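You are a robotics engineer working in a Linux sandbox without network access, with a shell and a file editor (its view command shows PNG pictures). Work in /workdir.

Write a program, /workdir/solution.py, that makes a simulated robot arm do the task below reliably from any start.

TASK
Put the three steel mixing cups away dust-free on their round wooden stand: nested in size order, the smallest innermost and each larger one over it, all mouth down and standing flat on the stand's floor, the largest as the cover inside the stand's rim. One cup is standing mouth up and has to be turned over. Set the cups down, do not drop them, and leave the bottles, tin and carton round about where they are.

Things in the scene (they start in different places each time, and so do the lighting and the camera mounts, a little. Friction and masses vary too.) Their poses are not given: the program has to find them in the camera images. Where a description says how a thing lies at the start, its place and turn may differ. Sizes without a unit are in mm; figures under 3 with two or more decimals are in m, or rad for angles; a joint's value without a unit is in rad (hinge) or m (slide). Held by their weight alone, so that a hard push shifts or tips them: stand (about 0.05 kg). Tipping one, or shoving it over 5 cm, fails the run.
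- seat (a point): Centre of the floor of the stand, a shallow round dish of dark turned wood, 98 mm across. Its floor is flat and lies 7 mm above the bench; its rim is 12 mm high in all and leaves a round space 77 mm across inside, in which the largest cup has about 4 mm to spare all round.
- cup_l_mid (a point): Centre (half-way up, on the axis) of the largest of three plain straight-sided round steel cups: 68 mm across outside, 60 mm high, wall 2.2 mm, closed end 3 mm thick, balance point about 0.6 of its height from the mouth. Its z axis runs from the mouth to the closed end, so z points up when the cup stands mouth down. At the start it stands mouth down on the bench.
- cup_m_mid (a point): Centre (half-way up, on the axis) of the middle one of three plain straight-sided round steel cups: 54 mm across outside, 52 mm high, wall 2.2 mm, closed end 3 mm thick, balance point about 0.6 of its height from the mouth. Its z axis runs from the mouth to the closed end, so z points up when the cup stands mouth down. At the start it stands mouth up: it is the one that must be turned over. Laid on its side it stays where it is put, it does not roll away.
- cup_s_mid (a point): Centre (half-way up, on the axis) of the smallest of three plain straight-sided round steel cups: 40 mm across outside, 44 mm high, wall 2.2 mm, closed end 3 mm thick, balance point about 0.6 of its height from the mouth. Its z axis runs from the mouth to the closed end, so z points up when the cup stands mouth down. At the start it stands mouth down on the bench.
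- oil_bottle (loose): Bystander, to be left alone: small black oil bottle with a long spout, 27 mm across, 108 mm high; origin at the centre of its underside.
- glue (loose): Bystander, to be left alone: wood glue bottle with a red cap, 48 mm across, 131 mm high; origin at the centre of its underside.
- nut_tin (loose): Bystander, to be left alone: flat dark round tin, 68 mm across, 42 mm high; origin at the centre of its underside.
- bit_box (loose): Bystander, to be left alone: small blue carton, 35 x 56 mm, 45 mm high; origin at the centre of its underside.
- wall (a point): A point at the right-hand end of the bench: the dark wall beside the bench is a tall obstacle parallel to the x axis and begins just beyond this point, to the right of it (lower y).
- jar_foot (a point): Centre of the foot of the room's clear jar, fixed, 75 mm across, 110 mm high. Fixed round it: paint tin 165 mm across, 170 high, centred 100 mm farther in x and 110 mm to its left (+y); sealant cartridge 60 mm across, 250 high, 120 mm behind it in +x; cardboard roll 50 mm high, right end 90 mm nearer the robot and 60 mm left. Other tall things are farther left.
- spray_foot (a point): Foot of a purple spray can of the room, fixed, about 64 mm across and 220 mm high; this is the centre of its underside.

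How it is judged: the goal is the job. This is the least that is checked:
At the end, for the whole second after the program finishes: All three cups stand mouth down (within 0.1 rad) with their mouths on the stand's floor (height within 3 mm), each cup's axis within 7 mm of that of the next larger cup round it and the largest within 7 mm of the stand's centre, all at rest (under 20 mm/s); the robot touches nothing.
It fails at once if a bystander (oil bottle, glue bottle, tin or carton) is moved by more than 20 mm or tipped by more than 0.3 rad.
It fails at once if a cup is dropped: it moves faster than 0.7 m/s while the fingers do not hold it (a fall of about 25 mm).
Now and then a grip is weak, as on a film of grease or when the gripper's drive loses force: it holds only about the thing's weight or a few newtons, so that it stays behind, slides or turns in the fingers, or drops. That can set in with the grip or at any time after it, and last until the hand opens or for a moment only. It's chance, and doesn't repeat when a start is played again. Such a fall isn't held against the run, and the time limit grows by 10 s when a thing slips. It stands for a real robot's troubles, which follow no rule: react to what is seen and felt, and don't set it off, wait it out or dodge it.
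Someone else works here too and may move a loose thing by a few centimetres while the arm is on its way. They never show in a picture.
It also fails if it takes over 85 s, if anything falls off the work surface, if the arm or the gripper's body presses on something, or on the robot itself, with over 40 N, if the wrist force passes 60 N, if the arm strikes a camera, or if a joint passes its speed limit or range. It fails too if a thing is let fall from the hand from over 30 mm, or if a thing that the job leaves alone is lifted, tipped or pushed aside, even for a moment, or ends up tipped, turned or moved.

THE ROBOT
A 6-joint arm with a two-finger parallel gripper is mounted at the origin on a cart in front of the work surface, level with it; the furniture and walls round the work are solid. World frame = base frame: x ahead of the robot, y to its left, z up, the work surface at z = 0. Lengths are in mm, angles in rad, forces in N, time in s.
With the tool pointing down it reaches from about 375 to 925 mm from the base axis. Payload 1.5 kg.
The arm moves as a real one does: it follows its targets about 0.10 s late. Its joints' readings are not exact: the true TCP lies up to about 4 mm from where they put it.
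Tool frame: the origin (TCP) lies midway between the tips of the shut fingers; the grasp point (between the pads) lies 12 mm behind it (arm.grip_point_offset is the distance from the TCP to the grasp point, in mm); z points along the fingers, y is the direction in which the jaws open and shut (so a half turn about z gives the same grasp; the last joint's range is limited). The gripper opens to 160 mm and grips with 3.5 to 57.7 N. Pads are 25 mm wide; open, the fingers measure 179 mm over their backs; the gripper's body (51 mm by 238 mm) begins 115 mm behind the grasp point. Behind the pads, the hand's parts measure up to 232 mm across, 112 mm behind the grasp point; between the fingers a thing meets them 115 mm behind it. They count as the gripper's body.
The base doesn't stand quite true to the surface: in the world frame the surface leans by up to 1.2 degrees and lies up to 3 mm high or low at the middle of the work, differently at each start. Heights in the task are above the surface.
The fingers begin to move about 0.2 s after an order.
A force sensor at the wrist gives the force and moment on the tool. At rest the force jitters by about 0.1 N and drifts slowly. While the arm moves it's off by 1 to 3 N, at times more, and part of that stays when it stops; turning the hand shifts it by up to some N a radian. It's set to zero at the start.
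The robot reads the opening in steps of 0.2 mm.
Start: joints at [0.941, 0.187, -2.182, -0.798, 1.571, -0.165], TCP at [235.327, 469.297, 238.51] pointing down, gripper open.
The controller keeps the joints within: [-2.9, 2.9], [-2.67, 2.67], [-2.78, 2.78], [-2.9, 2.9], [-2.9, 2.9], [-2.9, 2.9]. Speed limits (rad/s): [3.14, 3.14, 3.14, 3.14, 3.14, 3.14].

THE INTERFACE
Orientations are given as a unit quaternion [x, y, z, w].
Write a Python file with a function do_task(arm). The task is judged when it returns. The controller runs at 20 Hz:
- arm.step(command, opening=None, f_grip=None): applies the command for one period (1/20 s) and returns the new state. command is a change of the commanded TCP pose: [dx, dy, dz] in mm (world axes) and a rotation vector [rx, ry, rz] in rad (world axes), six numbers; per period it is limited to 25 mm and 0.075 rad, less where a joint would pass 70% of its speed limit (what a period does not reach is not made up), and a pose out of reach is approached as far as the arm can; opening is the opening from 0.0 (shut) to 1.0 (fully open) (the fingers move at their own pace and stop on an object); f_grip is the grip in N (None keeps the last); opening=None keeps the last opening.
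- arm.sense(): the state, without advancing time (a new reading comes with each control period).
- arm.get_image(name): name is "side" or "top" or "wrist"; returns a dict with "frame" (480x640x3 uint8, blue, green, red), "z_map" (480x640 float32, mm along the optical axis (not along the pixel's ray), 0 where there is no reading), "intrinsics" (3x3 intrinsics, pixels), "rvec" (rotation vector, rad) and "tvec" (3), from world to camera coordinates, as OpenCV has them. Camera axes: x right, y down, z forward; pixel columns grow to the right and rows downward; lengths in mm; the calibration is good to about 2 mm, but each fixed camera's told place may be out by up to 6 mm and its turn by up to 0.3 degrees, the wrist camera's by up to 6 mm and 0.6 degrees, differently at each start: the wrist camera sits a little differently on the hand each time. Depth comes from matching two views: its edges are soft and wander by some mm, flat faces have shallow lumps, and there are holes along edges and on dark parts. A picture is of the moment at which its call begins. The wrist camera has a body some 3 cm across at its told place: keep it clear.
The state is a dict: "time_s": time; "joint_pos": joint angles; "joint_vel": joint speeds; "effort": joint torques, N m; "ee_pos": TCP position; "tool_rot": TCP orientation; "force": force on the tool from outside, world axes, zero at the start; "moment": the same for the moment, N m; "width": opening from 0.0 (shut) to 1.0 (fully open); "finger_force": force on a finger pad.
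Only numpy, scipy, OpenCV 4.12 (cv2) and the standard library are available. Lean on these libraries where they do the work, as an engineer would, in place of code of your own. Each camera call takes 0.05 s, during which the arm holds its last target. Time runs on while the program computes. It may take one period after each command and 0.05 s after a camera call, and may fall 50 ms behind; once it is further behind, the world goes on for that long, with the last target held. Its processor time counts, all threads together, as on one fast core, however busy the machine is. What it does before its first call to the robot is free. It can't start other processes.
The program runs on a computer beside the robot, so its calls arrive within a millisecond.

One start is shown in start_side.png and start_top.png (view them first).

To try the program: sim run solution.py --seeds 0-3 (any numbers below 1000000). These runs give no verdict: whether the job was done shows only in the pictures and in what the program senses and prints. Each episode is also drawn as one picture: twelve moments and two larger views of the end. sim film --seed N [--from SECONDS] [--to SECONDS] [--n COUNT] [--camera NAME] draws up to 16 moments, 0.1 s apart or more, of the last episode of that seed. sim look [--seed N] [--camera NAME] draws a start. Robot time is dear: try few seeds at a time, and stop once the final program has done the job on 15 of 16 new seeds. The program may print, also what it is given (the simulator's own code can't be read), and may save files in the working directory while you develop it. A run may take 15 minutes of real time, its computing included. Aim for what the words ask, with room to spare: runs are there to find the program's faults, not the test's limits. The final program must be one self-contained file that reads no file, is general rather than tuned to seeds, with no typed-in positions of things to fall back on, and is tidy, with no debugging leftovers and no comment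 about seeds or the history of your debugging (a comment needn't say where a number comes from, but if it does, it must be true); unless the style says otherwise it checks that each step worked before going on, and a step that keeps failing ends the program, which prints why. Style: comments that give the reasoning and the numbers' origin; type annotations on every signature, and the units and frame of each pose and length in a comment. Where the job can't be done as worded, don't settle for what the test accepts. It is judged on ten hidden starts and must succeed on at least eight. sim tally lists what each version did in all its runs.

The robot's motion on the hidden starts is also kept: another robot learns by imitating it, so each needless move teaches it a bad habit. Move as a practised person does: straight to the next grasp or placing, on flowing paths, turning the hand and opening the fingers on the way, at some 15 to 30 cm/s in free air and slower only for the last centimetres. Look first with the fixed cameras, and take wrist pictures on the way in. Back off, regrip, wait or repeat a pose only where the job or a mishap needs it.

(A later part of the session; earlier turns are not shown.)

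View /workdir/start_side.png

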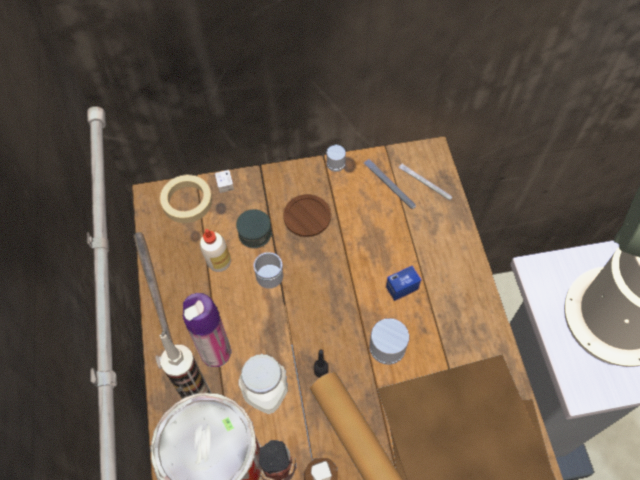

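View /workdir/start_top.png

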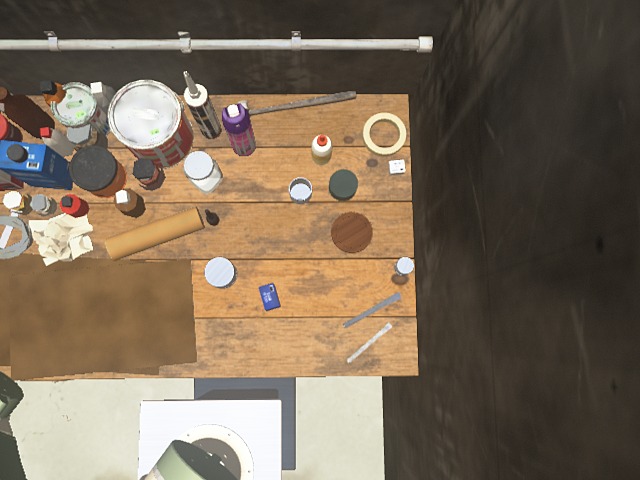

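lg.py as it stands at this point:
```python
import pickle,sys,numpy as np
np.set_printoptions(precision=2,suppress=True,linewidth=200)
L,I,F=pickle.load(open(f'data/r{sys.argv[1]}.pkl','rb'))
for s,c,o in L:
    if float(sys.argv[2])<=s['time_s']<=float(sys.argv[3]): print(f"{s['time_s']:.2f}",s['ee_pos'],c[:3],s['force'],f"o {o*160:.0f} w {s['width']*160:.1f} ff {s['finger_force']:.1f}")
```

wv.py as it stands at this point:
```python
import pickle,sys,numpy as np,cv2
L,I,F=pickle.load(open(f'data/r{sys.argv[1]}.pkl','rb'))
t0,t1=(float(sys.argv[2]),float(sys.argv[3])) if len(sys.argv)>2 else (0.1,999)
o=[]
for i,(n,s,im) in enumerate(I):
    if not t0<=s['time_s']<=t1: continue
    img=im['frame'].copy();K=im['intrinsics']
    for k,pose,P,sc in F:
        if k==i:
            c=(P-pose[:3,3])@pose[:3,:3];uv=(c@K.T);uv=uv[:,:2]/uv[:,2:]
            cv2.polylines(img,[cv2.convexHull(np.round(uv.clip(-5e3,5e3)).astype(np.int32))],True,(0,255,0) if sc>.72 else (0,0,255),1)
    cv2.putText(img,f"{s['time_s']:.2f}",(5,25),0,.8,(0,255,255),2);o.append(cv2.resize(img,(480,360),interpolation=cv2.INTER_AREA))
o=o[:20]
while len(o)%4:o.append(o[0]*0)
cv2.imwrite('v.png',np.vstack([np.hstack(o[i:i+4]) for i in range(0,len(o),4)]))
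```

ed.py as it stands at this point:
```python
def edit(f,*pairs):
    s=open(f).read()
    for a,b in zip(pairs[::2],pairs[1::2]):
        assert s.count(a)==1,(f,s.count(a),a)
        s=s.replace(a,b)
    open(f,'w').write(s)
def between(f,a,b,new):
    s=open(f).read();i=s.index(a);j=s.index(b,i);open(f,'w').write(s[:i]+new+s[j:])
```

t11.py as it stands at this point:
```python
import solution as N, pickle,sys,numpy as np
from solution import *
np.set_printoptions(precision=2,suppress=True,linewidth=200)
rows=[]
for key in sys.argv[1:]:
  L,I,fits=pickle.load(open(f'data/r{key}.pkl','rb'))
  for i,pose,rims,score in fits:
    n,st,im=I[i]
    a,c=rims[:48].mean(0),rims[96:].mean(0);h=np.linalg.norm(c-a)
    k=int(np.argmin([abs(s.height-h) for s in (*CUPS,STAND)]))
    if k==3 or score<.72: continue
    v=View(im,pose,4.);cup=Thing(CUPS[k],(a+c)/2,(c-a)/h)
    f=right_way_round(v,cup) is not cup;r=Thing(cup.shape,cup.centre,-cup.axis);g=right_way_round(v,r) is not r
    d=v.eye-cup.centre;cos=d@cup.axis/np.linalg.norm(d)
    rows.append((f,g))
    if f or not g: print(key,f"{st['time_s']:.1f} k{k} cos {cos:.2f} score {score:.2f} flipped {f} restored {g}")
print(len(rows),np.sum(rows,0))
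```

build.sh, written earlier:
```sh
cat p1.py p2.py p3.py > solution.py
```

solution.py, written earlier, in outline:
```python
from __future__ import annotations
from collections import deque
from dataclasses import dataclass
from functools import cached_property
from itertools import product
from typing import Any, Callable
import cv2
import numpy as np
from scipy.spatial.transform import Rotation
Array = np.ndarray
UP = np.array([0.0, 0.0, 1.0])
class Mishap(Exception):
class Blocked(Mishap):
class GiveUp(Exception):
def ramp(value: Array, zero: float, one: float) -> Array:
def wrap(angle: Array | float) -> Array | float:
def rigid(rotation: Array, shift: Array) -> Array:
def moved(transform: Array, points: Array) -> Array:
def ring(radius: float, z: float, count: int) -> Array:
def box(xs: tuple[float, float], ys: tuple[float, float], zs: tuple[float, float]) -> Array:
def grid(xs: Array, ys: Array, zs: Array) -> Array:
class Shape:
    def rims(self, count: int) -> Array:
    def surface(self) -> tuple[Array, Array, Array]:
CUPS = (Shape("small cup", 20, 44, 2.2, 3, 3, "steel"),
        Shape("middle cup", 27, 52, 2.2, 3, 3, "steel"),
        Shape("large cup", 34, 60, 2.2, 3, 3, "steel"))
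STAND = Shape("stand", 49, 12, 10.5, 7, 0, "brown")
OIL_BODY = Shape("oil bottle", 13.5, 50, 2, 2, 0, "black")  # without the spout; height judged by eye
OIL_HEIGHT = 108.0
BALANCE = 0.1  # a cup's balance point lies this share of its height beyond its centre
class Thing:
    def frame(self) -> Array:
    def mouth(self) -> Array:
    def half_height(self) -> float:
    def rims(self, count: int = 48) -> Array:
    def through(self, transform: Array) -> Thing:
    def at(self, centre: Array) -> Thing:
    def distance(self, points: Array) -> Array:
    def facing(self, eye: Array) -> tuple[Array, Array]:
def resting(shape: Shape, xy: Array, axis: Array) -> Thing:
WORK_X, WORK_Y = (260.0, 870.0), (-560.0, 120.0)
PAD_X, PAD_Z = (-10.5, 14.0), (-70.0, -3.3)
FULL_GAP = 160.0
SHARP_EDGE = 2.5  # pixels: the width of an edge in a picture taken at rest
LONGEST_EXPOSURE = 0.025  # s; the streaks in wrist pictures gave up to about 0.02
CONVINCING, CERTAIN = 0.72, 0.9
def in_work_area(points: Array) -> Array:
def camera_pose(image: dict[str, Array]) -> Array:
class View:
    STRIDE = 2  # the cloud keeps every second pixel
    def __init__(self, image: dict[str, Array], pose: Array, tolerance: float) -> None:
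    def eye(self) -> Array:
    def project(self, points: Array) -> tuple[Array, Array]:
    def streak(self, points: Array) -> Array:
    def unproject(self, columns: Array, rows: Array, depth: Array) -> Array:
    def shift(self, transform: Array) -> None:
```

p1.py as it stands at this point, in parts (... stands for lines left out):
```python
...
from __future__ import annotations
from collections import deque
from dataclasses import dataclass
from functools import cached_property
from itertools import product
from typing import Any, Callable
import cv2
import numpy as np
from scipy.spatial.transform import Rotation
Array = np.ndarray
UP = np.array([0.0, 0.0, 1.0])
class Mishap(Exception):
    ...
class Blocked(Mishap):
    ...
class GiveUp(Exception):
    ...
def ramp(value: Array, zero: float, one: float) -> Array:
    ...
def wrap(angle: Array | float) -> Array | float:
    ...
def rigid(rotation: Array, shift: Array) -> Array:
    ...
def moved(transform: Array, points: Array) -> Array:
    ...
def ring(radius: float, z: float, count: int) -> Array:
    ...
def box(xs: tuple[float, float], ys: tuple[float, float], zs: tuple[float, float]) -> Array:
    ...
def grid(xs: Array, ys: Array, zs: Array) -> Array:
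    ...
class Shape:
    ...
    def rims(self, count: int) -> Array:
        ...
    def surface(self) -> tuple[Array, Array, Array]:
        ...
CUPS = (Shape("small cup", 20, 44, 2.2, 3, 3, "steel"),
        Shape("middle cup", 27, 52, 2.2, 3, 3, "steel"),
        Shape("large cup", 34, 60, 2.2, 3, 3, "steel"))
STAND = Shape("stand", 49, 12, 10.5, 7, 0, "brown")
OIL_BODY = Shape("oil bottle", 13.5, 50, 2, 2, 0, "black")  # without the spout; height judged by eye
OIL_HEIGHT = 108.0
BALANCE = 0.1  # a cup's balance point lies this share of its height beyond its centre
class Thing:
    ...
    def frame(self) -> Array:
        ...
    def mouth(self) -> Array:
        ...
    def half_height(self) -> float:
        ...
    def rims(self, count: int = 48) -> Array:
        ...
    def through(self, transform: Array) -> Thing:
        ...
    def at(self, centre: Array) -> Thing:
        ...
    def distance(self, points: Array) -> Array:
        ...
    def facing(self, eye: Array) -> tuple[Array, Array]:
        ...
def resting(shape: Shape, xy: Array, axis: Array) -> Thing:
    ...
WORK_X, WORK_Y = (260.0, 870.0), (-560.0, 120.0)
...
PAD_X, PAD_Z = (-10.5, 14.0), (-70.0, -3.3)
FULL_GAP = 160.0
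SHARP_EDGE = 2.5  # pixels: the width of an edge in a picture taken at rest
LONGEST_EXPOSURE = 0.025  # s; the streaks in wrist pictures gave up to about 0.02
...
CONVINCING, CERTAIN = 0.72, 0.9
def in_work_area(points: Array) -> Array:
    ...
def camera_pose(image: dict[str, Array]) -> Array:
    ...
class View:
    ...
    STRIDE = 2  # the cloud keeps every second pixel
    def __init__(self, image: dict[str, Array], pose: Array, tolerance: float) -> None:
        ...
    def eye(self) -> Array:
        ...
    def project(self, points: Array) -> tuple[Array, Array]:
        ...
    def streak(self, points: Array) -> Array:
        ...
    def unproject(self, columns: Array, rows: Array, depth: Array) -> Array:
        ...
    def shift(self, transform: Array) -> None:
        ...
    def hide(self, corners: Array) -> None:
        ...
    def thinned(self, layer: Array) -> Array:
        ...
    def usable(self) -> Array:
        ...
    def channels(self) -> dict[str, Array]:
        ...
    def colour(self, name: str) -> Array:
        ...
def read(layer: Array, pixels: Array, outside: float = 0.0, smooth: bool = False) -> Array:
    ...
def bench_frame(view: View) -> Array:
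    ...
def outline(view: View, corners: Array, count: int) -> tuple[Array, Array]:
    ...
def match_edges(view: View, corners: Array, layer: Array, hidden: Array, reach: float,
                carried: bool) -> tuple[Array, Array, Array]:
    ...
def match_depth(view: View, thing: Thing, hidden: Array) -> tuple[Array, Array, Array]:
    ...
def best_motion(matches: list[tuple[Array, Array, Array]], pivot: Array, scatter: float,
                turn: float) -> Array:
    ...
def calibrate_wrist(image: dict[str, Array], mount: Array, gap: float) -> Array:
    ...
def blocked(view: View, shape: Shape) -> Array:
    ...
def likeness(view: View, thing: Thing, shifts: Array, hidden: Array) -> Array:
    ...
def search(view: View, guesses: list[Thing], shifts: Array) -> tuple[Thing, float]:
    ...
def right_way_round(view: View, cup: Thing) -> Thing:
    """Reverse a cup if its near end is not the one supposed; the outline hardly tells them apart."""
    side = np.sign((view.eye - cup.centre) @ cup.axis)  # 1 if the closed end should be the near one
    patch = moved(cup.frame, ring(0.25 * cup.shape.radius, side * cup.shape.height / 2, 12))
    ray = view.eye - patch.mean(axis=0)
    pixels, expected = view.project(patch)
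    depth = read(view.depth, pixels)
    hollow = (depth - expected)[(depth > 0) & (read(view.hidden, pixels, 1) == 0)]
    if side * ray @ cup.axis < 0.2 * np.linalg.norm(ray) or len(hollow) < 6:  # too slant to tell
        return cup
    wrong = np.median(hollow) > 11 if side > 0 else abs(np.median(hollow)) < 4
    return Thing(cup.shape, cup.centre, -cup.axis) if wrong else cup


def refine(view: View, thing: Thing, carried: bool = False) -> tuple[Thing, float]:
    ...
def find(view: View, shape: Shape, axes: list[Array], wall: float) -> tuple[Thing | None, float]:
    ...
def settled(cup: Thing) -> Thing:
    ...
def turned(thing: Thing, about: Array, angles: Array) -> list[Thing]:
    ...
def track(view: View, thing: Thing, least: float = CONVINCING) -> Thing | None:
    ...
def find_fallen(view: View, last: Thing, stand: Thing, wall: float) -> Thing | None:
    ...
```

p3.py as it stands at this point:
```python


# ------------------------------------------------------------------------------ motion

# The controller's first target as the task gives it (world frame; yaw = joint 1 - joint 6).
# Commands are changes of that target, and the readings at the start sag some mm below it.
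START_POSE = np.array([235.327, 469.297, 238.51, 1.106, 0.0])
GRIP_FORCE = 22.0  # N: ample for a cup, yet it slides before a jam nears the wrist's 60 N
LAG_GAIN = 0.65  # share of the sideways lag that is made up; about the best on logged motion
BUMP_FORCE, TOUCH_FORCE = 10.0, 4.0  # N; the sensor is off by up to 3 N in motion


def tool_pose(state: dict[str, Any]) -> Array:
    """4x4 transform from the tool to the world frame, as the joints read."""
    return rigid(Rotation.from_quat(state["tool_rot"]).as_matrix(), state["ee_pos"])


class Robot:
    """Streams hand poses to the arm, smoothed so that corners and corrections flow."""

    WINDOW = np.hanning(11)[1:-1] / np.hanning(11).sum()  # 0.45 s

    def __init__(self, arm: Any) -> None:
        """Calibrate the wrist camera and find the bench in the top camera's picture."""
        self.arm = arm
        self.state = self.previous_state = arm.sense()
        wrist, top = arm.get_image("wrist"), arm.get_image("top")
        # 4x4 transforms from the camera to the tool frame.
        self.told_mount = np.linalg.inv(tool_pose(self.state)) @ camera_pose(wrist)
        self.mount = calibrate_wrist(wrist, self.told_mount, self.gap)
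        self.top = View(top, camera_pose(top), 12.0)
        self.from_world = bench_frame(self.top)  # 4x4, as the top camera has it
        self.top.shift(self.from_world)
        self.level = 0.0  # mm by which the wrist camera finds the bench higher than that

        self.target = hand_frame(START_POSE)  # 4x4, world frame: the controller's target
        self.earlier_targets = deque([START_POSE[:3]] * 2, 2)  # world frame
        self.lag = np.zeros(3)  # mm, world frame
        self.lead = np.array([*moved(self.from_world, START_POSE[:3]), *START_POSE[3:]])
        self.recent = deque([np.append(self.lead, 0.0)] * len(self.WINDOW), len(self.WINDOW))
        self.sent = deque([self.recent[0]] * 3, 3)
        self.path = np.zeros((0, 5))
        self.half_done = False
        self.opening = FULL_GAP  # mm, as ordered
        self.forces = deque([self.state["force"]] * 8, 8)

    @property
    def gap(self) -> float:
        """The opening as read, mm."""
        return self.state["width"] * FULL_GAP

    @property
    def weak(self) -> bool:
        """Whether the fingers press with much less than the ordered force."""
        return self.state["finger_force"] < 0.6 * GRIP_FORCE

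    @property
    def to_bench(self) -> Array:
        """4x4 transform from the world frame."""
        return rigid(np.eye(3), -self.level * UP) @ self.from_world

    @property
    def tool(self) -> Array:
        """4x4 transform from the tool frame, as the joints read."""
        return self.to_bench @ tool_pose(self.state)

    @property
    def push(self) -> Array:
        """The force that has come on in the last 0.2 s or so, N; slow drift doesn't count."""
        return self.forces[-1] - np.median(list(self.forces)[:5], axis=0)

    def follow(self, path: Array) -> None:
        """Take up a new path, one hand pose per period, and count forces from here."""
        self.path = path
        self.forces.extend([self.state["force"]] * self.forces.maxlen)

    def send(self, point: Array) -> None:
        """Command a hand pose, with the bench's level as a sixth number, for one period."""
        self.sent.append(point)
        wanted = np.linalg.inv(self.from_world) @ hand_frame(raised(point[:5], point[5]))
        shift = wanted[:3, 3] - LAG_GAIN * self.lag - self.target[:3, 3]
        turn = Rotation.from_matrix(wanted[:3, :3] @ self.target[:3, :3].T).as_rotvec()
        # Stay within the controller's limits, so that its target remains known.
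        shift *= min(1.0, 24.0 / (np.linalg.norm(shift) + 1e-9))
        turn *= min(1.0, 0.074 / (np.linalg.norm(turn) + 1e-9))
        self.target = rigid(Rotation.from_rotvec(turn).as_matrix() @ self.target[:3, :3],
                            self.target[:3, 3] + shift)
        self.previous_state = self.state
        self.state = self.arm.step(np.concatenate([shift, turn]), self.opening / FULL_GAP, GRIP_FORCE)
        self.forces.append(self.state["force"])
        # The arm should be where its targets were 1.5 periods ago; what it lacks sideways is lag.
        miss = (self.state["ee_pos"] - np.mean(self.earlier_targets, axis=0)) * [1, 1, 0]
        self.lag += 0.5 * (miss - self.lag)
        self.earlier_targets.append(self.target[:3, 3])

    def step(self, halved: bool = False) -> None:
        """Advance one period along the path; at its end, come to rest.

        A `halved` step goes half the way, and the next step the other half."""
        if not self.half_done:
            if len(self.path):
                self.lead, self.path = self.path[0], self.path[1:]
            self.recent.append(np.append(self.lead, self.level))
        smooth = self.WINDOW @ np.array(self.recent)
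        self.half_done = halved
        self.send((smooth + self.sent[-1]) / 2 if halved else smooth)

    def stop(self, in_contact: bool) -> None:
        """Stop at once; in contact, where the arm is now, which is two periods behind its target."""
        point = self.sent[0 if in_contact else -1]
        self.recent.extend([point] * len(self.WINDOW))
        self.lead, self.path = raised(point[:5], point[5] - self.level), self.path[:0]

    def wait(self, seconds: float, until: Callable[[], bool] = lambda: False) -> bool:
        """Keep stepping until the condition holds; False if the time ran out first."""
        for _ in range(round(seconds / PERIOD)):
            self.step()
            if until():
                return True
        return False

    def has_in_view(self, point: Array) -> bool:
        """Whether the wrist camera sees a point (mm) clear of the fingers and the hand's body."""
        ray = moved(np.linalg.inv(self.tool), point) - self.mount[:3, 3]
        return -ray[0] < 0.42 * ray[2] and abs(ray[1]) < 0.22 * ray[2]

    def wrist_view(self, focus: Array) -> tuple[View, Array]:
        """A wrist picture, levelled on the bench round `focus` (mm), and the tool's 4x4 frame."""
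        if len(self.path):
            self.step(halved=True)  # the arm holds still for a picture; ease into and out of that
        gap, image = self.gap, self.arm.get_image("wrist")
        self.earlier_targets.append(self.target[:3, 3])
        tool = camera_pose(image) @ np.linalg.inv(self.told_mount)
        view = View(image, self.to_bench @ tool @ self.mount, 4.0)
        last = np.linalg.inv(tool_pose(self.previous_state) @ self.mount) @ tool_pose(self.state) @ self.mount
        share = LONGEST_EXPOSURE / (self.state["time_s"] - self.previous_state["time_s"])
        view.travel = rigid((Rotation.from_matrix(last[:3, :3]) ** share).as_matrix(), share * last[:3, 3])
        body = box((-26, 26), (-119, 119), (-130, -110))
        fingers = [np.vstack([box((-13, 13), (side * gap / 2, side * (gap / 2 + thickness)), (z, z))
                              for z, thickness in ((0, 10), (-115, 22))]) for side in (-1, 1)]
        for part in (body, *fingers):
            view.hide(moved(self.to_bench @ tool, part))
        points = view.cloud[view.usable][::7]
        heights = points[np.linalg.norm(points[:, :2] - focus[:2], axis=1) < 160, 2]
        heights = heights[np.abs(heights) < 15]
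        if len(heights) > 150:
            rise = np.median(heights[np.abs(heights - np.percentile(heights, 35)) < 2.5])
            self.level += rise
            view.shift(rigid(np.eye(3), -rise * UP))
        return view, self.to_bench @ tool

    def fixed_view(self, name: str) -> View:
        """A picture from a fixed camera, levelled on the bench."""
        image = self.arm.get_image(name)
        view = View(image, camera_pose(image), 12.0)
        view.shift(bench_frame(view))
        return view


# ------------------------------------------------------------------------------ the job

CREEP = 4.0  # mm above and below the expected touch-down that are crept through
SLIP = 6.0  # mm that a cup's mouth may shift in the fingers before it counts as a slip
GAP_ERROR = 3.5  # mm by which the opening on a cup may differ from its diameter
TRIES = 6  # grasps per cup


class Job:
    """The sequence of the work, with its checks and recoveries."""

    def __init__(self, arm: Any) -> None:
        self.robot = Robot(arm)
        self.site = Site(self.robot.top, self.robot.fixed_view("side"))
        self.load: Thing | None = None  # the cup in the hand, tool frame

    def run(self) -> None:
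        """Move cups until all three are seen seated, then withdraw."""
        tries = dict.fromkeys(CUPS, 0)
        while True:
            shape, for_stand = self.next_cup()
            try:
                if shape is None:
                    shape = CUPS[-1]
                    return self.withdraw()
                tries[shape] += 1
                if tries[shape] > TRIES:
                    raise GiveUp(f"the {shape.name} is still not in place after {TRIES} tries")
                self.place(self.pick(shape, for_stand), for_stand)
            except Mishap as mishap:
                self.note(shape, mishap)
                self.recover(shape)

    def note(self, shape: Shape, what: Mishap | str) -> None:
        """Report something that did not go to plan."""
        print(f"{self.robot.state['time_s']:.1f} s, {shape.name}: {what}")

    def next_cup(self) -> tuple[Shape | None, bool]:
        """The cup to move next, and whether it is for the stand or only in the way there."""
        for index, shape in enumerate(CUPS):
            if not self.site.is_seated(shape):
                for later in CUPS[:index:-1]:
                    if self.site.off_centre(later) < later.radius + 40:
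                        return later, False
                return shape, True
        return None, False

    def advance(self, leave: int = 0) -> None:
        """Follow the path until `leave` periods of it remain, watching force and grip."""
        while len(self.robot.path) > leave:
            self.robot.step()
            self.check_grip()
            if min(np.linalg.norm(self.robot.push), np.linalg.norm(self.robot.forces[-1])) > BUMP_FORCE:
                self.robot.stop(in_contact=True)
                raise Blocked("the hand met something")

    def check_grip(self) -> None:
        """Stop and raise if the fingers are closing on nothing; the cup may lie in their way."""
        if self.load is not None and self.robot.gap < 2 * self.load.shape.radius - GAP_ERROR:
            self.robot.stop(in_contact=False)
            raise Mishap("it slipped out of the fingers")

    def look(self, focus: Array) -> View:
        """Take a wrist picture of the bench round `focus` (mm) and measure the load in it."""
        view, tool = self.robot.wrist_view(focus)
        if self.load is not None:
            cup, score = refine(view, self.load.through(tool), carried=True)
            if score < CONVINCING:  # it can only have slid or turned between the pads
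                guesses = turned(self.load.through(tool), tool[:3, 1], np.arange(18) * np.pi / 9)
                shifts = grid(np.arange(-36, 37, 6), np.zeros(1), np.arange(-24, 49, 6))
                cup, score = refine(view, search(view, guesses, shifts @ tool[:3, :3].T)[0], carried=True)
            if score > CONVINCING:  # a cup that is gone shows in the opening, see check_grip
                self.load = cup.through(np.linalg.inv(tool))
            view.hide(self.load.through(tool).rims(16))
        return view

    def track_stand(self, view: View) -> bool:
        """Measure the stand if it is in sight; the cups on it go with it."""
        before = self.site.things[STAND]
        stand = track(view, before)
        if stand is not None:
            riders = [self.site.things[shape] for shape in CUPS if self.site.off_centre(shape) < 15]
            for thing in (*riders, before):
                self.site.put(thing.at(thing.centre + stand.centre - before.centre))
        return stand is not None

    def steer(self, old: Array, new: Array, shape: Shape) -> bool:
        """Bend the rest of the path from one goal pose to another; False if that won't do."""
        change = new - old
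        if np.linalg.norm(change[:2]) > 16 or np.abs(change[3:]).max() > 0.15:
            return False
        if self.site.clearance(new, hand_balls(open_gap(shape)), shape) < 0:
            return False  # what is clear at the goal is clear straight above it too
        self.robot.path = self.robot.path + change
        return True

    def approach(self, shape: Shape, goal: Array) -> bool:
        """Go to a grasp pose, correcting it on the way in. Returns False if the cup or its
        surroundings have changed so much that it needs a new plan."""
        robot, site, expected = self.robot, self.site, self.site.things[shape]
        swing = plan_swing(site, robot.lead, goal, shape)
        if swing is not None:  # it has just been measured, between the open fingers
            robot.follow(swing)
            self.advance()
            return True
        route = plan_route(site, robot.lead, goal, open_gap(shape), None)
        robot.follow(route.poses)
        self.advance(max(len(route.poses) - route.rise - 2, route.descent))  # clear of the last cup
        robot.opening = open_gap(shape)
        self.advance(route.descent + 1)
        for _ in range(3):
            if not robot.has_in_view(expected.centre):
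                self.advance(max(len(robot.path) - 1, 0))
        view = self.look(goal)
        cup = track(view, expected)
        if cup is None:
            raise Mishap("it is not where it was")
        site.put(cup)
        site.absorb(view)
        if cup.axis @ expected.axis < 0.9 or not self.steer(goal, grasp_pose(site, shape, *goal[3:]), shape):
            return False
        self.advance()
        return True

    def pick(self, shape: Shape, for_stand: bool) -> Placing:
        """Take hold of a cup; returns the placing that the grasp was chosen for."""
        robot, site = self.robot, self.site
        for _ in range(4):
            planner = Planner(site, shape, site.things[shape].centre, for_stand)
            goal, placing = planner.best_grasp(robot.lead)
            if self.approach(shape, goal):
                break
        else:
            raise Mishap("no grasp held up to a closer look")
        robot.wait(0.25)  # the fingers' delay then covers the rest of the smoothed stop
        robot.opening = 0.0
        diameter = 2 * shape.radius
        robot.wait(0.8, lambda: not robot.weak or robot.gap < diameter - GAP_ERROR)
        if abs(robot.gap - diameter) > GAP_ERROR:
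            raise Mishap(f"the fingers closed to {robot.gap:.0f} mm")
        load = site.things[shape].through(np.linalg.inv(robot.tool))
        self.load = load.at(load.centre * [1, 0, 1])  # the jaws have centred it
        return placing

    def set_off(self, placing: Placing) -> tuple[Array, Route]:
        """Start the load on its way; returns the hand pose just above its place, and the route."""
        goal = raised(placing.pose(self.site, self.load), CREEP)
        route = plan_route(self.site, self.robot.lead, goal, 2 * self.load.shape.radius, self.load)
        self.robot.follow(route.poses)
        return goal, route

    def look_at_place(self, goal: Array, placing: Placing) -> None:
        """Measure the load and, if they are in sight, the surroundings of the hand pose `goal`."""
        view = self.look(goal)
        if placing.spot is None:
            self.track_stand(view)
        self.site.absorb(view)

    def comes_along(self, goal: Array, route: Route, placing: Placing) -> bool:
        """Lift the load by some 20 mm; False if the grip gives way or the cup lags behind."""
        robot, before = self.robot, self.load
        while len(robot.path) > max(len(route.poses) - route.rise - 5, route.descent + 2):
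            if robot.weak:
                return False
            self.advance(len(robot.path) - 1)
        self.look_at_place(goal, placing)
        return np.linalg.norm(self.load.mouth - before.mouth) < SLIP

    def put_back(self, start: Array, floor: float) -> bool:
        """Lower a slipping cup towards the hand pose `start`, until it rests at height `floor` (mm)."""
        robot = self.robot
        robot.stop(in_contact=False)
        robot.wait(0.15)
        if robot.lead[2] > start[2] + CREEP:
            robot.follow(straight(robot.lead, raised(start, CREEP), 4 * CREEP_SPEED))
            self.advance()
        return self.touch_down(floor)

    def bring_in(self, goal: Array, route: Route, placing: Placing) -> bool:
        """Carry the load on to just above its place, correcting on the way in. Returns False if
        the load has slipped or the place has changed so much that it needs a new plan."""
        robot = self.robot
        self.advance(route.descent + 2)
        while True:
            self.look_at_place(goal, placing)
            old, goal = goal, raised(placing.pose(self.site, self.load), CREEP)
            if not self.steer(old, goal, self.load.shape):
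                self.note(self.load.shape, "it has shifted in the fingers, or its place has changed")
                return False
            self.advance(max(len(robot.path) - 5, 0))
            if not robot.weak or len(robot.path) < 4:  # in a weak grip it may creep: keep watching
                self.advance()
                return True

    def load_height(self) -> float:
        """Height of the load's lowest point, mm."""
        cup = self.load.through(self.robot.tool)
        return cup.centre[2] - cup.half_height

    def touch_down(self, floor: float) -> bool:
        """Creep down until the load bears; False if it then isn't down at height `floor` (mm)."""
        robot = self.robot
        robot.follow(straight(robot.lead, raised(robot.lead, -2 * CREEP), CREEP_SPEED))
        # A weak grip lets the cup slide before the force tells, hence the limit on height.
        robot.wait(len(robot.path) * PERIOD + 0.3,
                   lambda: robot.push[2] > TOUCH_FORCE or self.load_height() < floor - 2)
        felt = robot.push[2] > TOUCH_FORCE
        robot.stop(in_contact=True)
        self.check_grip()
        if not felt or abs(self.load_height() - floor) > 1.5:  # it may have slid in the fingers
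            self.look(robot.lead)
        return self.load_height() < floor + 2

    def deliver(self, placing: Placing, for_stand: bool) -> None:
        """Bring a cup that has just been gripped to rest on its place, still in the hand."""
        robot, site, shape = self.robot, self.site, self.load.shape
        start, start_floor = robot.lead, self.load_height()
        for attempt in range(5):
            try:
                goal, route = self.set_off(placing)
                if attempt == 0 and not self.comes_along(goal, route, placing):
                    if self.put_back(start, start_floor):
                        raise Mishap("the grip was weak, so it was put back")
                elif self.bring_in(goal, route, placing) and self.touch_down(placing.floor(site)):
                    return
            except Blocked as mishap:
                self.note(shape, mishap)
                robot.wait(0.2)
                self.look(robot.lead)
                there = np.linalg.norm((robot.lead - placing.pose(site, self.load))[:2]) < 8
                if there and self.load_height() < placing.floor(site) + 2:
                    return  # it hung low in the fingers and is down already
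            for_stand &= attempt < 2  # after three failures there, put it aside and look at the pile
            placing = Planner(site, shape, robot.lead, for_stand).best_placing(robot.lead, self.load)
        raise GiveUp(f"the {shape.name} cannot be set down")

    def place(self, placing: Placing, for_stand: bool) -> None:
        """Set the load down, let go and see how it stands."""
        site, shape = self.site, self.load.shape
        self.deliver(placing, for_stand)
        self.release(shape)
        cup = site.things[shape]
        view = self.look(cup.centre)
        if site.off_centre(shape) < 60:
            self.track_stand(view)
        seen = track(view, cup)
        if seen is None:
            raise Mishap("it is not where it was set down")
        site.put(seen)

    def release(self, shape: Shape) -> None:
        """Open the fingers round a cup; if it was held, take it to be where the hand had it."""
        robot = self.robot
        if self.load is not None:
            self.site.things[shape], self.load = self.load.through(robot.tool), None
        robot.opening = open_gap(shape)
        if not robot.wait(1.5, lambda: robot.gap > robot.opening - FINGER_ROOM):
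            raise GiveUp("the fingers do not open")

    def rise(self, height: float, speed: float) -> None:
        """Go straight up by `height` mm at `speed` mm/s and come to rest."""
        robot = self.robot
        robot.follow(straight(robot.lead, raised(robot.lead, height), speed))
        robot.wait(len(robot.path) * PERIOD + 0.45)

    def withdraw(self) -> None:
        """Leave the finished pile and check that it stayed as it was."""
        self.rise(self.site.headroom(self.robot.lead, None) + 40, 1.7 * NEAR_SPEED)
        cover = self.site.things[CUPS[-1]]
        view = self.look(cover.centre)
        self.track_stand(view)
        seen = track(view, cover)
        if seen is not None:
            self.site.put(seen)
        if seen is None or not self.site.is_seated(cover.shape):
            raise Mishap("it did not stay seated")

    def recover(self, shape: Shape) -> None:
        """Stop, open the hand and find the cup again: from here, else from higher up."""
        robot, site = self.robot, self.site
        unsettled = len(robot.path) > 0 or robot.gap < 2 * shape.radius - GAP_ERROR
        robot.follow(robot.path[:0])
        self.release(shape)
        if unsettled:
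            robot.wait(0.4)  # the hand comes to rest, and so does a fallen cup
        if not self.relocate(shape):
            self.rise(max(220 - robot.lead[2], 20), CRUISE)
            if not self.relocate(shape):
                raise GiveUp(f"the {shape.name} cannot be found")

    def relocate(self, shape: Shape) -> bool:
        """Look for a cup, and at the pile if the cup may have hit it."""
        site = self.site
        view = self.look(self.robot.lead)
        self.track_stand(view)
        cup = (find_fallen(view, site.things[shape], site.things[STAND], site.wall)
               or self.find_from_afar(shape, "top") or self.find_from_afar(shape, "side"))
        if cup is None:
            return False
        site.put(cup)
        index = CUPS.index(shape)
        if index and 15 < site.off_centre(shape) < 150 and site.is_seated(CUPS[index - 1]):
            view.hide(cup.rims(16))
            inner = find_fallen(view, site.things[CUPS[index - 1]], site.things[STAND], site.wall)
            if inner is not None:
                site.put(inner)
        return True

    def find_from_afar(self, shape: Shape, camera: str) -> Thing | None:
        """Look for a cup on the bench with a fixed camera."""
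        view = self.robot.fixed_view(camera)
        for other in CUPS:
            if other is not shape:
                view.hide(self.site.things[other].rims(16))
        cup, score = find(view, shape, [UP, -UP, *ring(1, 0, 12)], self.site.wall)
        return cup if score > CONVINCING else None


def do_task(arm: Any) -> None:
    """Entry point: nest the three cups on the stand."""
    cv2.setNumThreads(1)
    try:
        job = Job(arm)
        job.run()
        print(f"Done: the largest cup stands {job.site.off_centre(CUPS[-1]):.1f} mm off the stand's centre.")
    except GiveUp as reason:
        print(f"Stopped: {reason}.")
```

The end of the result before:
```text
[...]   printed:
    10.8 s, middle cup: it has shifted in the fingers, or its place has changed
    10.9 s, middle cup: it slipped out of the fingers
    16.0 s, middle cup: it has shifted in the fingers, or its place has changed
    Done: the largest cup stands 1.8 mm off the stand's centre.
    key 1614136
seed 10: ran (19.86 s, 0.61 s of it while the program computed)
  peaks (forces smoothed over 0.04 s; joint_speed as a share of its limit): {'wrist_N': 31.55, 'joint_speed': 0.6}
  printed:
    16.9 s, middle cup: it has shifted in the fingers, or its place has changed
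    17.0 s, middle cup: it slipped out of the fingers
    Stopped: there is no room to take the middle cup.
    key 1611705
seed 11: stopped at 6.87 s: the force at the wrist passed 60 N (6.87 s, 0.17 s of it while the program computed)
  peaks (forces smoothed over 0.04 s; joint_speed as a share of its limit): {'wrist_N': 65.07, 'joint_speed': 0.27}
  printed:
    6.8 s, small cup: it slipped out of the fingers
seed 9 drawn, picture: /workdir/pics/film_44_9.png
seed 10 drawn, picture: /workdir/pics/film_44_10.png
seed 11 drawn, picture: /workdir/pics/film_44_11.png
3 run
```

```bash
cd /workdir && grep -A3 -B3 '^16.1' data/r1579865.txt | head -30; echo; awk '$1>10.7 && $1<19' data/r1614136.txt; echo; awk '$1>16' data/r1611705.txt; python3 lg.py 1611705 16.6 17.6; python3 wv.py 1579865 15 20
```

View /workdir/pics/film_44_10.png

View /workdir/v.png

```text

10.76 refine middle cup [ 472.75 -229.48   66.99] [ 0.55  0.53 -0.65] 0.04 [42ms]
10.76 refine middle cup [ 465.61 -241.4    32.08] [-0.68 -0.68  0.27] 0.92 [20ms]
10.76 look lvl 6.5 tcp [ 475.83 -228.43   55.49] load [-23.91   1.8   15.66] [-0.79  0.   -0.61] 52.6 [215ms]
10.76 steer False [-14.59 -12.05 -18.95   0.    -3.28] [0ms]
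10.76 note *** middle cup it has shifted in the fingers, or its place has changed [0ms]
10.76 plan_route 59 5 15 to [529.66 -72.61  27.56  -1.05  -0.92] [24ms]
10.91 note *** middle cup it slipped out of the fingers [0ms]
11.86 look lvl 6.6 tcp [ 476.28 -225.19   50.03]  [51ms]
11.86 refine stand [513.37 -49.73   5.12] [ 0. -0. -1.] 0.92 [20ms]
11.86 refine middle cup [ 453.14 -232.65   26.35] [-0.71 -0.71 -0.02] 0.24 [19ms]
11.86 refine middle cup [ 444.52 -241.33   27.45] [-0.7  -0.71  0.06] 1.00 [20ms]
11.86 best_grasp [ 446.83 -238.99   18.96    0.79    0.79] None -1.05 5.6 [79ms]
11.86 plan_route 24 4 12 to [ 446.83 -238.99   18.96    0.79    0.79] [59ms]
12.66 look lvl 6.4 tcp [ 455.01 -236.93   94.83]  [49ms]
12.66 refine middle cup [ 443.64 -240.85   27.28] [-0.71 -0.7   0.05] 1.00 [20ms]
12.66 steer True [-0.85  0.45 -0.17 -0.01  0.  ] [44ms]
13.86 pick gap 53.3 ff 22.0 load [ 3.69 -0.   -7.68] 45.1 trk [ 0.42 -1.1   0.44] [440ms]
13.86 plan_route 57 3 15 to [510.19 -42.96  33.3   -1.05  -0.79] [31ms]
14.31 refine middle cup [ 447.82 -240.05   45.27] [-0.73 -0.68  0.05] 0.76 [24ms]
14.31 look lvl 5.4 tcp [ 450.07 -238.62   37.72] load [ 3.32 -0.47 -7.28] [-0.69  0.   -0.72] 43.7 [70ms]
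14.31 refine stand [514.09 -49.52   5.96] [ 0. -0. -1.] 0.91 [20ms]
16.01 refine middle cup [535.7  -78.53 103.12] [ 0.2  -0.17 -0.96] 0.99 [36ms]
16.01 look lvl 5.3 tcp [530.48 -74.45  98.37] load [ 3.4  -0.49 -7.39] [ 0.71 -0.    0.71] -135.1 [87ms]
16.01 refine stand [514.38 -49.54   5.92] [ 0.  0. -1.] 1.00 [28ms]
16.01 steer False [  8.42 -13.62   6.46   0.     3.14] [0ms]
16.01 note *** middle cup it has shifted in the fingers, or its place has changed [0ms]
16.01 plan_route 44 0 3 to [ 472.71 -179.6    23.38    0.52    0.79] [28ms]
18.11 refine middle cup [ 501.49 -163.96   97.04] [ 0.93  0.32 -0.19] 0.99 [36ms]
18.11 look lvl 6.9 tcp [ 500.62 -164.71   89.44] load [ 5.14 -0.41 -5.7 ] [0.71 0.   0.71] -135.0 [84ms]
18.11 steer True [-2.16 -1.16 -0.05  0.   -0.  ] [32ms]

16.51 refine middle cup [548.41 -42.15 102.38] [0.12 0.36 0.93] 1.00 [41ms]
16.51 look lvl -1.5 tcp [549.9  -39.46  93.29] load [-1.56 -0.51 -9.46] [ 0.52 -0.   -0.86] -31.2 [86ms]
16.51 refine stand [583.94 -54.53   6.52] [ 0. -0. -1.] 0.89 [20ms]
16.51 steer True [ 0.43 -0.68 -0.42  0.    0.02] [36ms]
16.91 refine middle cup [583.04 -56.7   95.79] [-0.19  0.23 -0.95] 0.04 [40ms]
16.91 refine middle cup [575.44 -64.25  72.52] [-0.21 -0.17  0.96] 1.00 [20ms]
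16.91 look lvl -1.2 tcp [581.31 -49.55  87.6 ] load [-20.84   1.94   6.33] [ 0.22 -0.11 -0.97] -12.6 [191ms]
16.91 refine stand [583.85 -55.31   5.72] [ 0. -0. -1.] 0.73 [19ms]
16.91 steer False [ 4.15 11.46 17.19  0.   -0.33] [0ms]
16.91 note *** middle cup it has shifted in the fingers, or its place has changed [0ms]
16.91 plan_route 30 6 16 to [592.35 -37.61  47.43   1.05   0.22] [24ms]
17.01 ENTRY [-2.58 -5.42] vs seat [-1.88 -5.11]
17.01 note *** middle cup it slipped out of the fingers [0ms]
18.01 look lvl -1.1 tcp [587.03 -48.73  85.32]  [44ms]
18.01 refine stand [583.8  -55.69   6.12] [ 0. -0. -1.] 0.89 [24ms]
18.01 refine middle cup [580.84 -57.56  68.79] [ 0.3   0.12 -0.95] 0.00 [24ms]
18.01 refine middle cup [653.48  -0.98  62.  ] [-0.38 -0.17  0.91] 0.18 [24ms]
18.01 refine middle cup [580.84 -57.56  68.79] [ 0.3   0.12 -0.95] 0.00 [24ms]
18.01 refine middle cup [585.24 -59.93  73.36] [ 0.67  0.12 -0.73] 0.00 [20ms]
18.01 refine middle cup [664.95  14.35  29.55] [ 0.64 -0.62 -0.45] 0.14 [20ms]
18.01 refine middle cup [664.64  14.36  27.45] [ 0.63 -0.45 -0.63] 0.10 [20ms]
18.01 refine middle cup [650.03   3.83  85.3 ] [0.02 0.07 1.  ] 0.21 [20ms]
18.01 refine middle cup [649.87   3.42  85.2 ] [0.03 0.08 1.  ] 0.21 [20ms]
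18.01 refine middle cup [651.83   0.46  84.34] [-0.13  0.11  0.99] 0.20 [24ms]
18.01 refine middle cup [651.08  -0.49  85.08] [-0.11  0.11  0.99] 0.20 [20ms]
18.01 refine middle cup [650.97   5.6   86.32] [ 0.35  0.88 -0.31] 0.24 [20ms]
18.01 refine middle cup [651.     5.28  86.68] [ 0.38  0.9  -0.2 ] 0.23 [20ms]
18.01 refine middle cup [654.79  -1.08  86.08] [ 0.77  0.63 -0.07] 0.19 [20ms]
18.01 refine middle cup [656.79   0.41  85.34] [ 0.77  0.63 -0.11] 0.24 [24ms]
16.61 [556.5  -47.65  95.52] [ 3.08 -0.71  0.25] [-1.04 -3.91 -1.74] o 59 w 53.3 ff 22.0
16.66 [559.1  -43.79  96.34] [ 6.47  0.   -0.07] [-1.23  2.02  0.12] o 59 w 56.5 ff 0.0
16.71 [564.42 -41.05  98.09] [ 5.61 -2.08 -0.78] [-0.93  3.75  2.23] o 0 w 58.1 ff 0.0
16.76 [570.73 -42.49  98.53] [ 4.82 -2.63 -1.51] [0.49 1.43 1.75] o 0 w 58.7 ff 0.1
16.81 [575.85 -45.51  97.15] [ 3.84 -1.61 -2.14] [1.01 1.92 1.06] o 0 w 59.0 ff 0.1
16.86 [579.81 -48.78  94.46] [ 2.79 -0.84 -2.55] [-0.26 -0.88  0.53] o 0 w 59.0 ff 0.1
16.91 [582.67 -51.42  91.03] [ 0.94  0.11 -1.35] [ 0.16 -1.64  0.25] o 0 w 54.7 ff 0.0
17.01 [584.13 -52.8   85.  ] [ 1.04  0.39 -1.35] [-1.17 -1.27 -3.44] o 0 w 36.9 ff 0.0
17.06 [586.69 -50.74  86.41] [0.38 0.67 0.  ] [-0.72  1.44 -0.18] o 80 w 27.0 ff 0.0
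17.11 [588.86 -50.25  87.37] [-0.47 -0.27  0.  ] [ 0.29  0.3  -0.15] o 80 w 17.1 ff 0.0
17.16 [589.48 -50.32  87.49] [-0.71 -0.13  0.  ] [-0.78 -0.34 -0.63] o 80 w 7.2 ff 0.0
17.21 [590.16 -49.87  88.29] [-0.57  0.02  0.  ] [-0.14  0.78  0.05] o 80 w 2.5 ff 0.0
17.26 [590.64 -49.68  88.8 ] [-0.7 -0.2  0. ] [-0.07  0.07 -0.07] o 80 w 7.0 ff 0.0
17.31 [590.47 -49.86  88.8 ] [-0.72 -0.18  0.  ] [-0.41 -0.23 -0.54] o 80 w 15.1 ff 0.0
17.36 [589.9  -49.9   88.76] [-0.51 -0.06  0.  ] [-0.1  -0.13 -0.03] o 80 w 24.5 ff 0.0
17.41 [589.18 -50.07  88.63] [-0.3  -0.08  0.  ] [ 0.11 -0.23  0.3 ] o 80 w 34.4 ff 0.0
17.46 [588.61 -50.27  88.51] [-0.12 -0.02  0.  ] [ 0.17 -0.41 -0.42] o 80 w 44.6 ff 0.0
17.51 [588.34 -50.44  88.49] [-0.    0.03  0.  ] [ 0.15 -0.06 -0.66] o 80 w 54.7 ff 0.0
17.56 [588.31 -50.61  88.52] [0.02 0.05 0.  ] [ 0.12 -0.02 -0.81] o 80 w 64.8 ff 0.0
```

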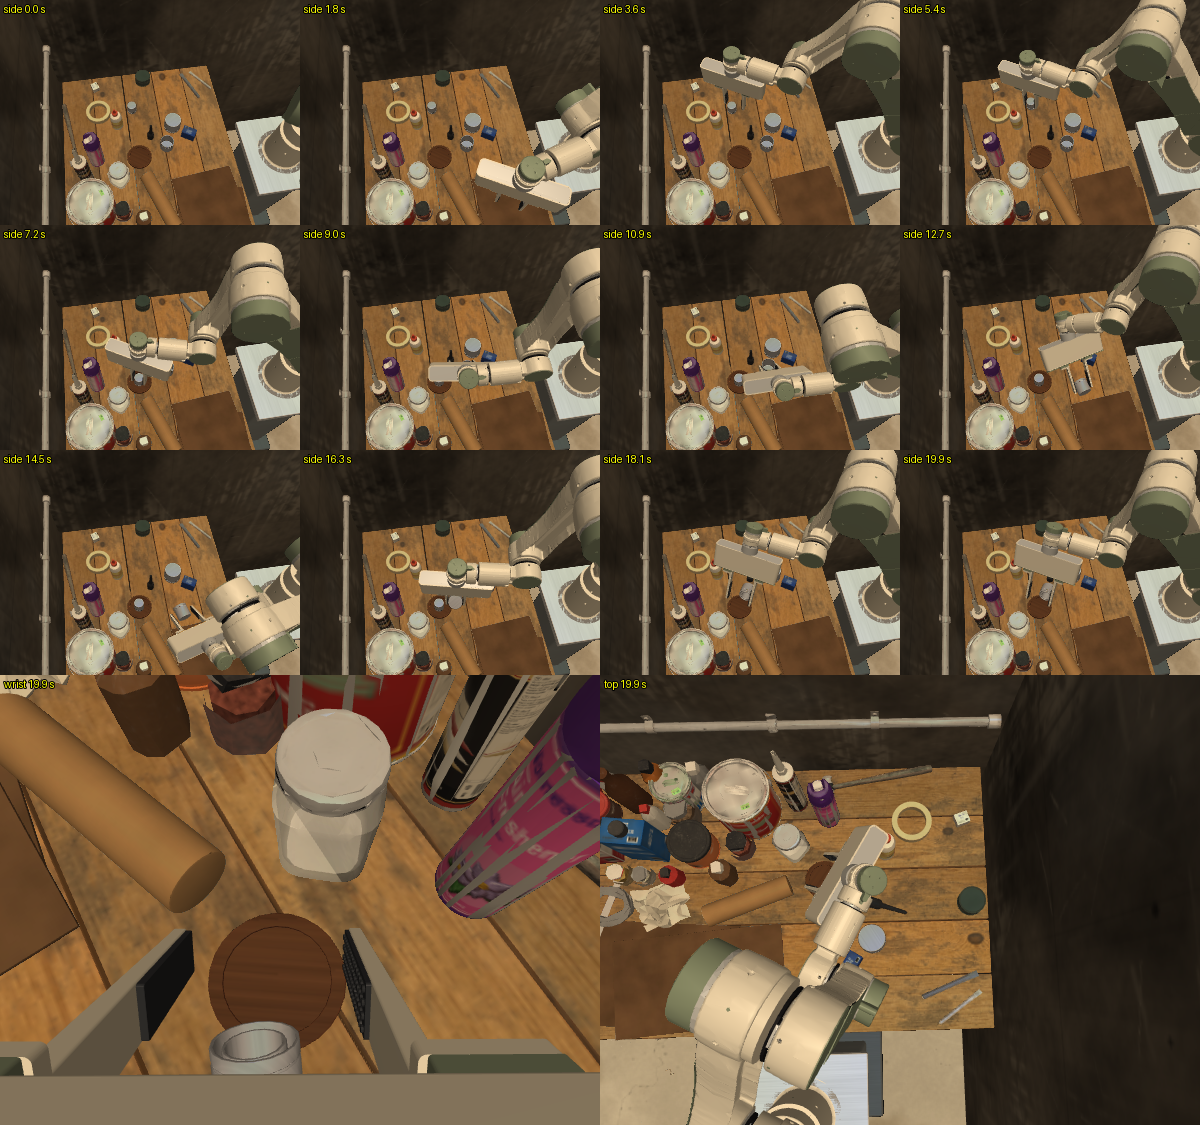

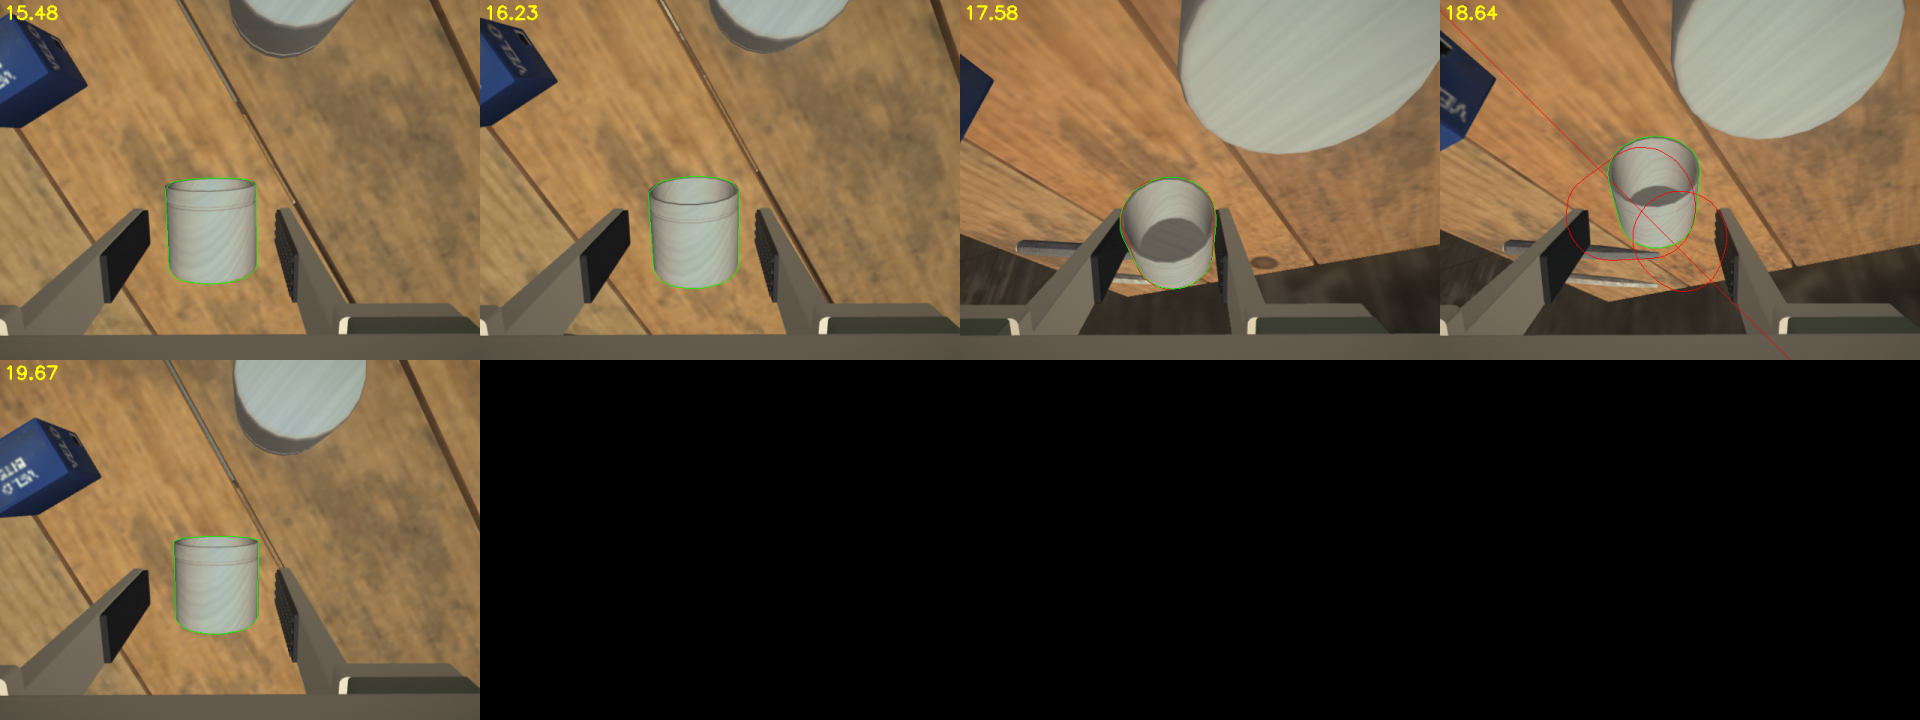

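```bash
cd /workdir && python3 - <<'E'
from ed import *
between('p1.py','    if side * ray @ cup.axis < 0.2','    return Thing(cup.shape, cup.centre, -cup.axis)','''    # Soft depth edges fill in a mouth seen at a slant, so only a square view proves an end closed.
    if side * ray @ cup.axis < (0.2 if side > 0 else 0.5) * np.linalg.norm(ray) or len(hollow) < 6:
        return cup
    wrong = np.median(hollow) > 11 if side > 0 else abs(np.median(hollow)) < 4
''')
E
sh build.sh; python3 t11.py $(cat keys) | grep -v 'flipped False'
cat > t12.py <<'E'
from solution import *
import pickle
np.set_printoptions(precision=2,suppress=True)
L,I,f=pickle.load(open('data/r1611705.pkl','rb'))
for n,st,im in I:
  if n!='wrist' and st['time_s']>5:
    v=View(im,camera_pose(im),12.);v.shift(bench_frame(v))
    for s in CUPS:
      c,sc=find(v,s,[UP,-UP,*ring(1,0,12)],-500);print(n,s.name,c.centre,c.axis,sc)
E
python3 t12.py
```

```text
1579865 16.2 k1 cos 0.39 score 1.00 flipped True restored False
1614136 12.7 k1 cos 0.29 score 1.00 flipped True restored False
1614136 14.3 k1 cos 0.45 score 0.76 flipped True restored False
242 [  3 219]
top small cup [ 501.67 -436.81   22.  ] [0. 0. 1.] 0.47290255630292216
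top middle cup [ 517.47 -426.46   27.  ] [1. 0. 0.] 0.748778818167403
top large cup [ 426.25 -176.7    30.  ] [0. 0. 1.] 0.9544830897152158
```

```bash
cd /workdir && python3 - <<'E'
from ed import *
edit('p1.py','Soft depth edges fill in a mouth','Soft depth edges can fill in a mouth')
edit('p3.py','''        for other in CUPS:
            if other is not shape:
                view.hide(self.site.things[other].rims(16))
''','''        known = self.site.relief(shape, STAND)[self.site.cells(view.cloud)] > 0
        view.hidden = cv2.resize(known.astype(np.uint8), view.depth.shape[::-1],
                                 interpolation=cv2.INTER_NEAREST)
''','"""Look for a cup on the bench with a fixed camera."""','"""Look for a cup with a fixed camera, wherever nothing else is known to stand."""')
E
sh build.sh; sim run dev.py --seeds 20-25
```

```text
seed 20: ran (29.36 s, 0.26 s of it while the program computed)
  peaks (forces smoothed over 0.04 s; joint_speed as a share of its limit): {'wrist_N': 9.81, 'joint_speed': 0.6}; upsets: ['cup_l was moved 26 mm at 2.4 s']
  printed:
    21.2 s, large cup: it is not where it was
    Done: the largest cup stands 2.2 mm off the stand's centre.
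    key 1578336
seed 21: ran (25.57 s, 0.27 s of it while the program computed)
  peaks (forces smoothed over 0.04 s; joint_speed as a share of its limit): {'wrist_N': 11.1, 'joint_speed': 0.59}
  printed:
    Done: the largest cup stands 2.1 mm off the stand's centre.
    key 1607746
seed 22: ran (26.71 s, 0.16 s of it while the program computed)
  peaks (forces smoothed over 0.04 s; joint_speed as a share of its limit): {'wrist_N': 16.59, 'joint_speed': 0.46}
  printed:
    Done: the largest cup stands 3.0 mm off the stand's centre.
    key 1612052
seed 23: ran (27.87 s, 0.28 s of it while the program computed)
  peaks (forces smoothed over 0.04 s; joint_speed as a share of its limit): {'wrist_N': 19.5, 'joint_speed': 0.47}; upsets: ['cup_l was moved 27 mm at 3.2 s']
  printed:
    Done: the largest cup stands 1.6 mm off the stand's centre.
    key 1545630
seed 24: ran (27.97 s, 0.32 s of it while the program computed)
  peaks (forces smoothed over 0.04 s; joint_speed as a share of its limit): {'wrist_N': 9.02, 'joint_speed': 0.61}; upsets: ['cup_l was moved 35 mm at 2.2 s']
  printed:
    Done: the largest cup stands 2.7 mm off the stand's centre.
    key 1586824
seed 25: ran (27.14 s, 0.19 s of it while the program computed)
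  peaks (forces smoothed over 0.04 s; joint_speed as a share of its limit): {'wrist_N': 11.51, 'joint_speed': 0.61}
  printed:
    Done: the largest cup stands 2.8 mm off the stand's centre.
    key 1553723
seed 20 drawn, picture: /workdir/pics/film_50_20.png
seed 21 drawn, picture: /workdir/pics/film_50_21.png
seed 22 drawn, picture: /workdir/pics/film_50_22.png
seed 23 drawn, picture: /workdir/pics/film_50_23.png
seed 24 drawn, picture: /workdir/pics/film_50_24.png
seed 25 drawn, picture: /workdir/pics/film_50_25.png
6 run
```

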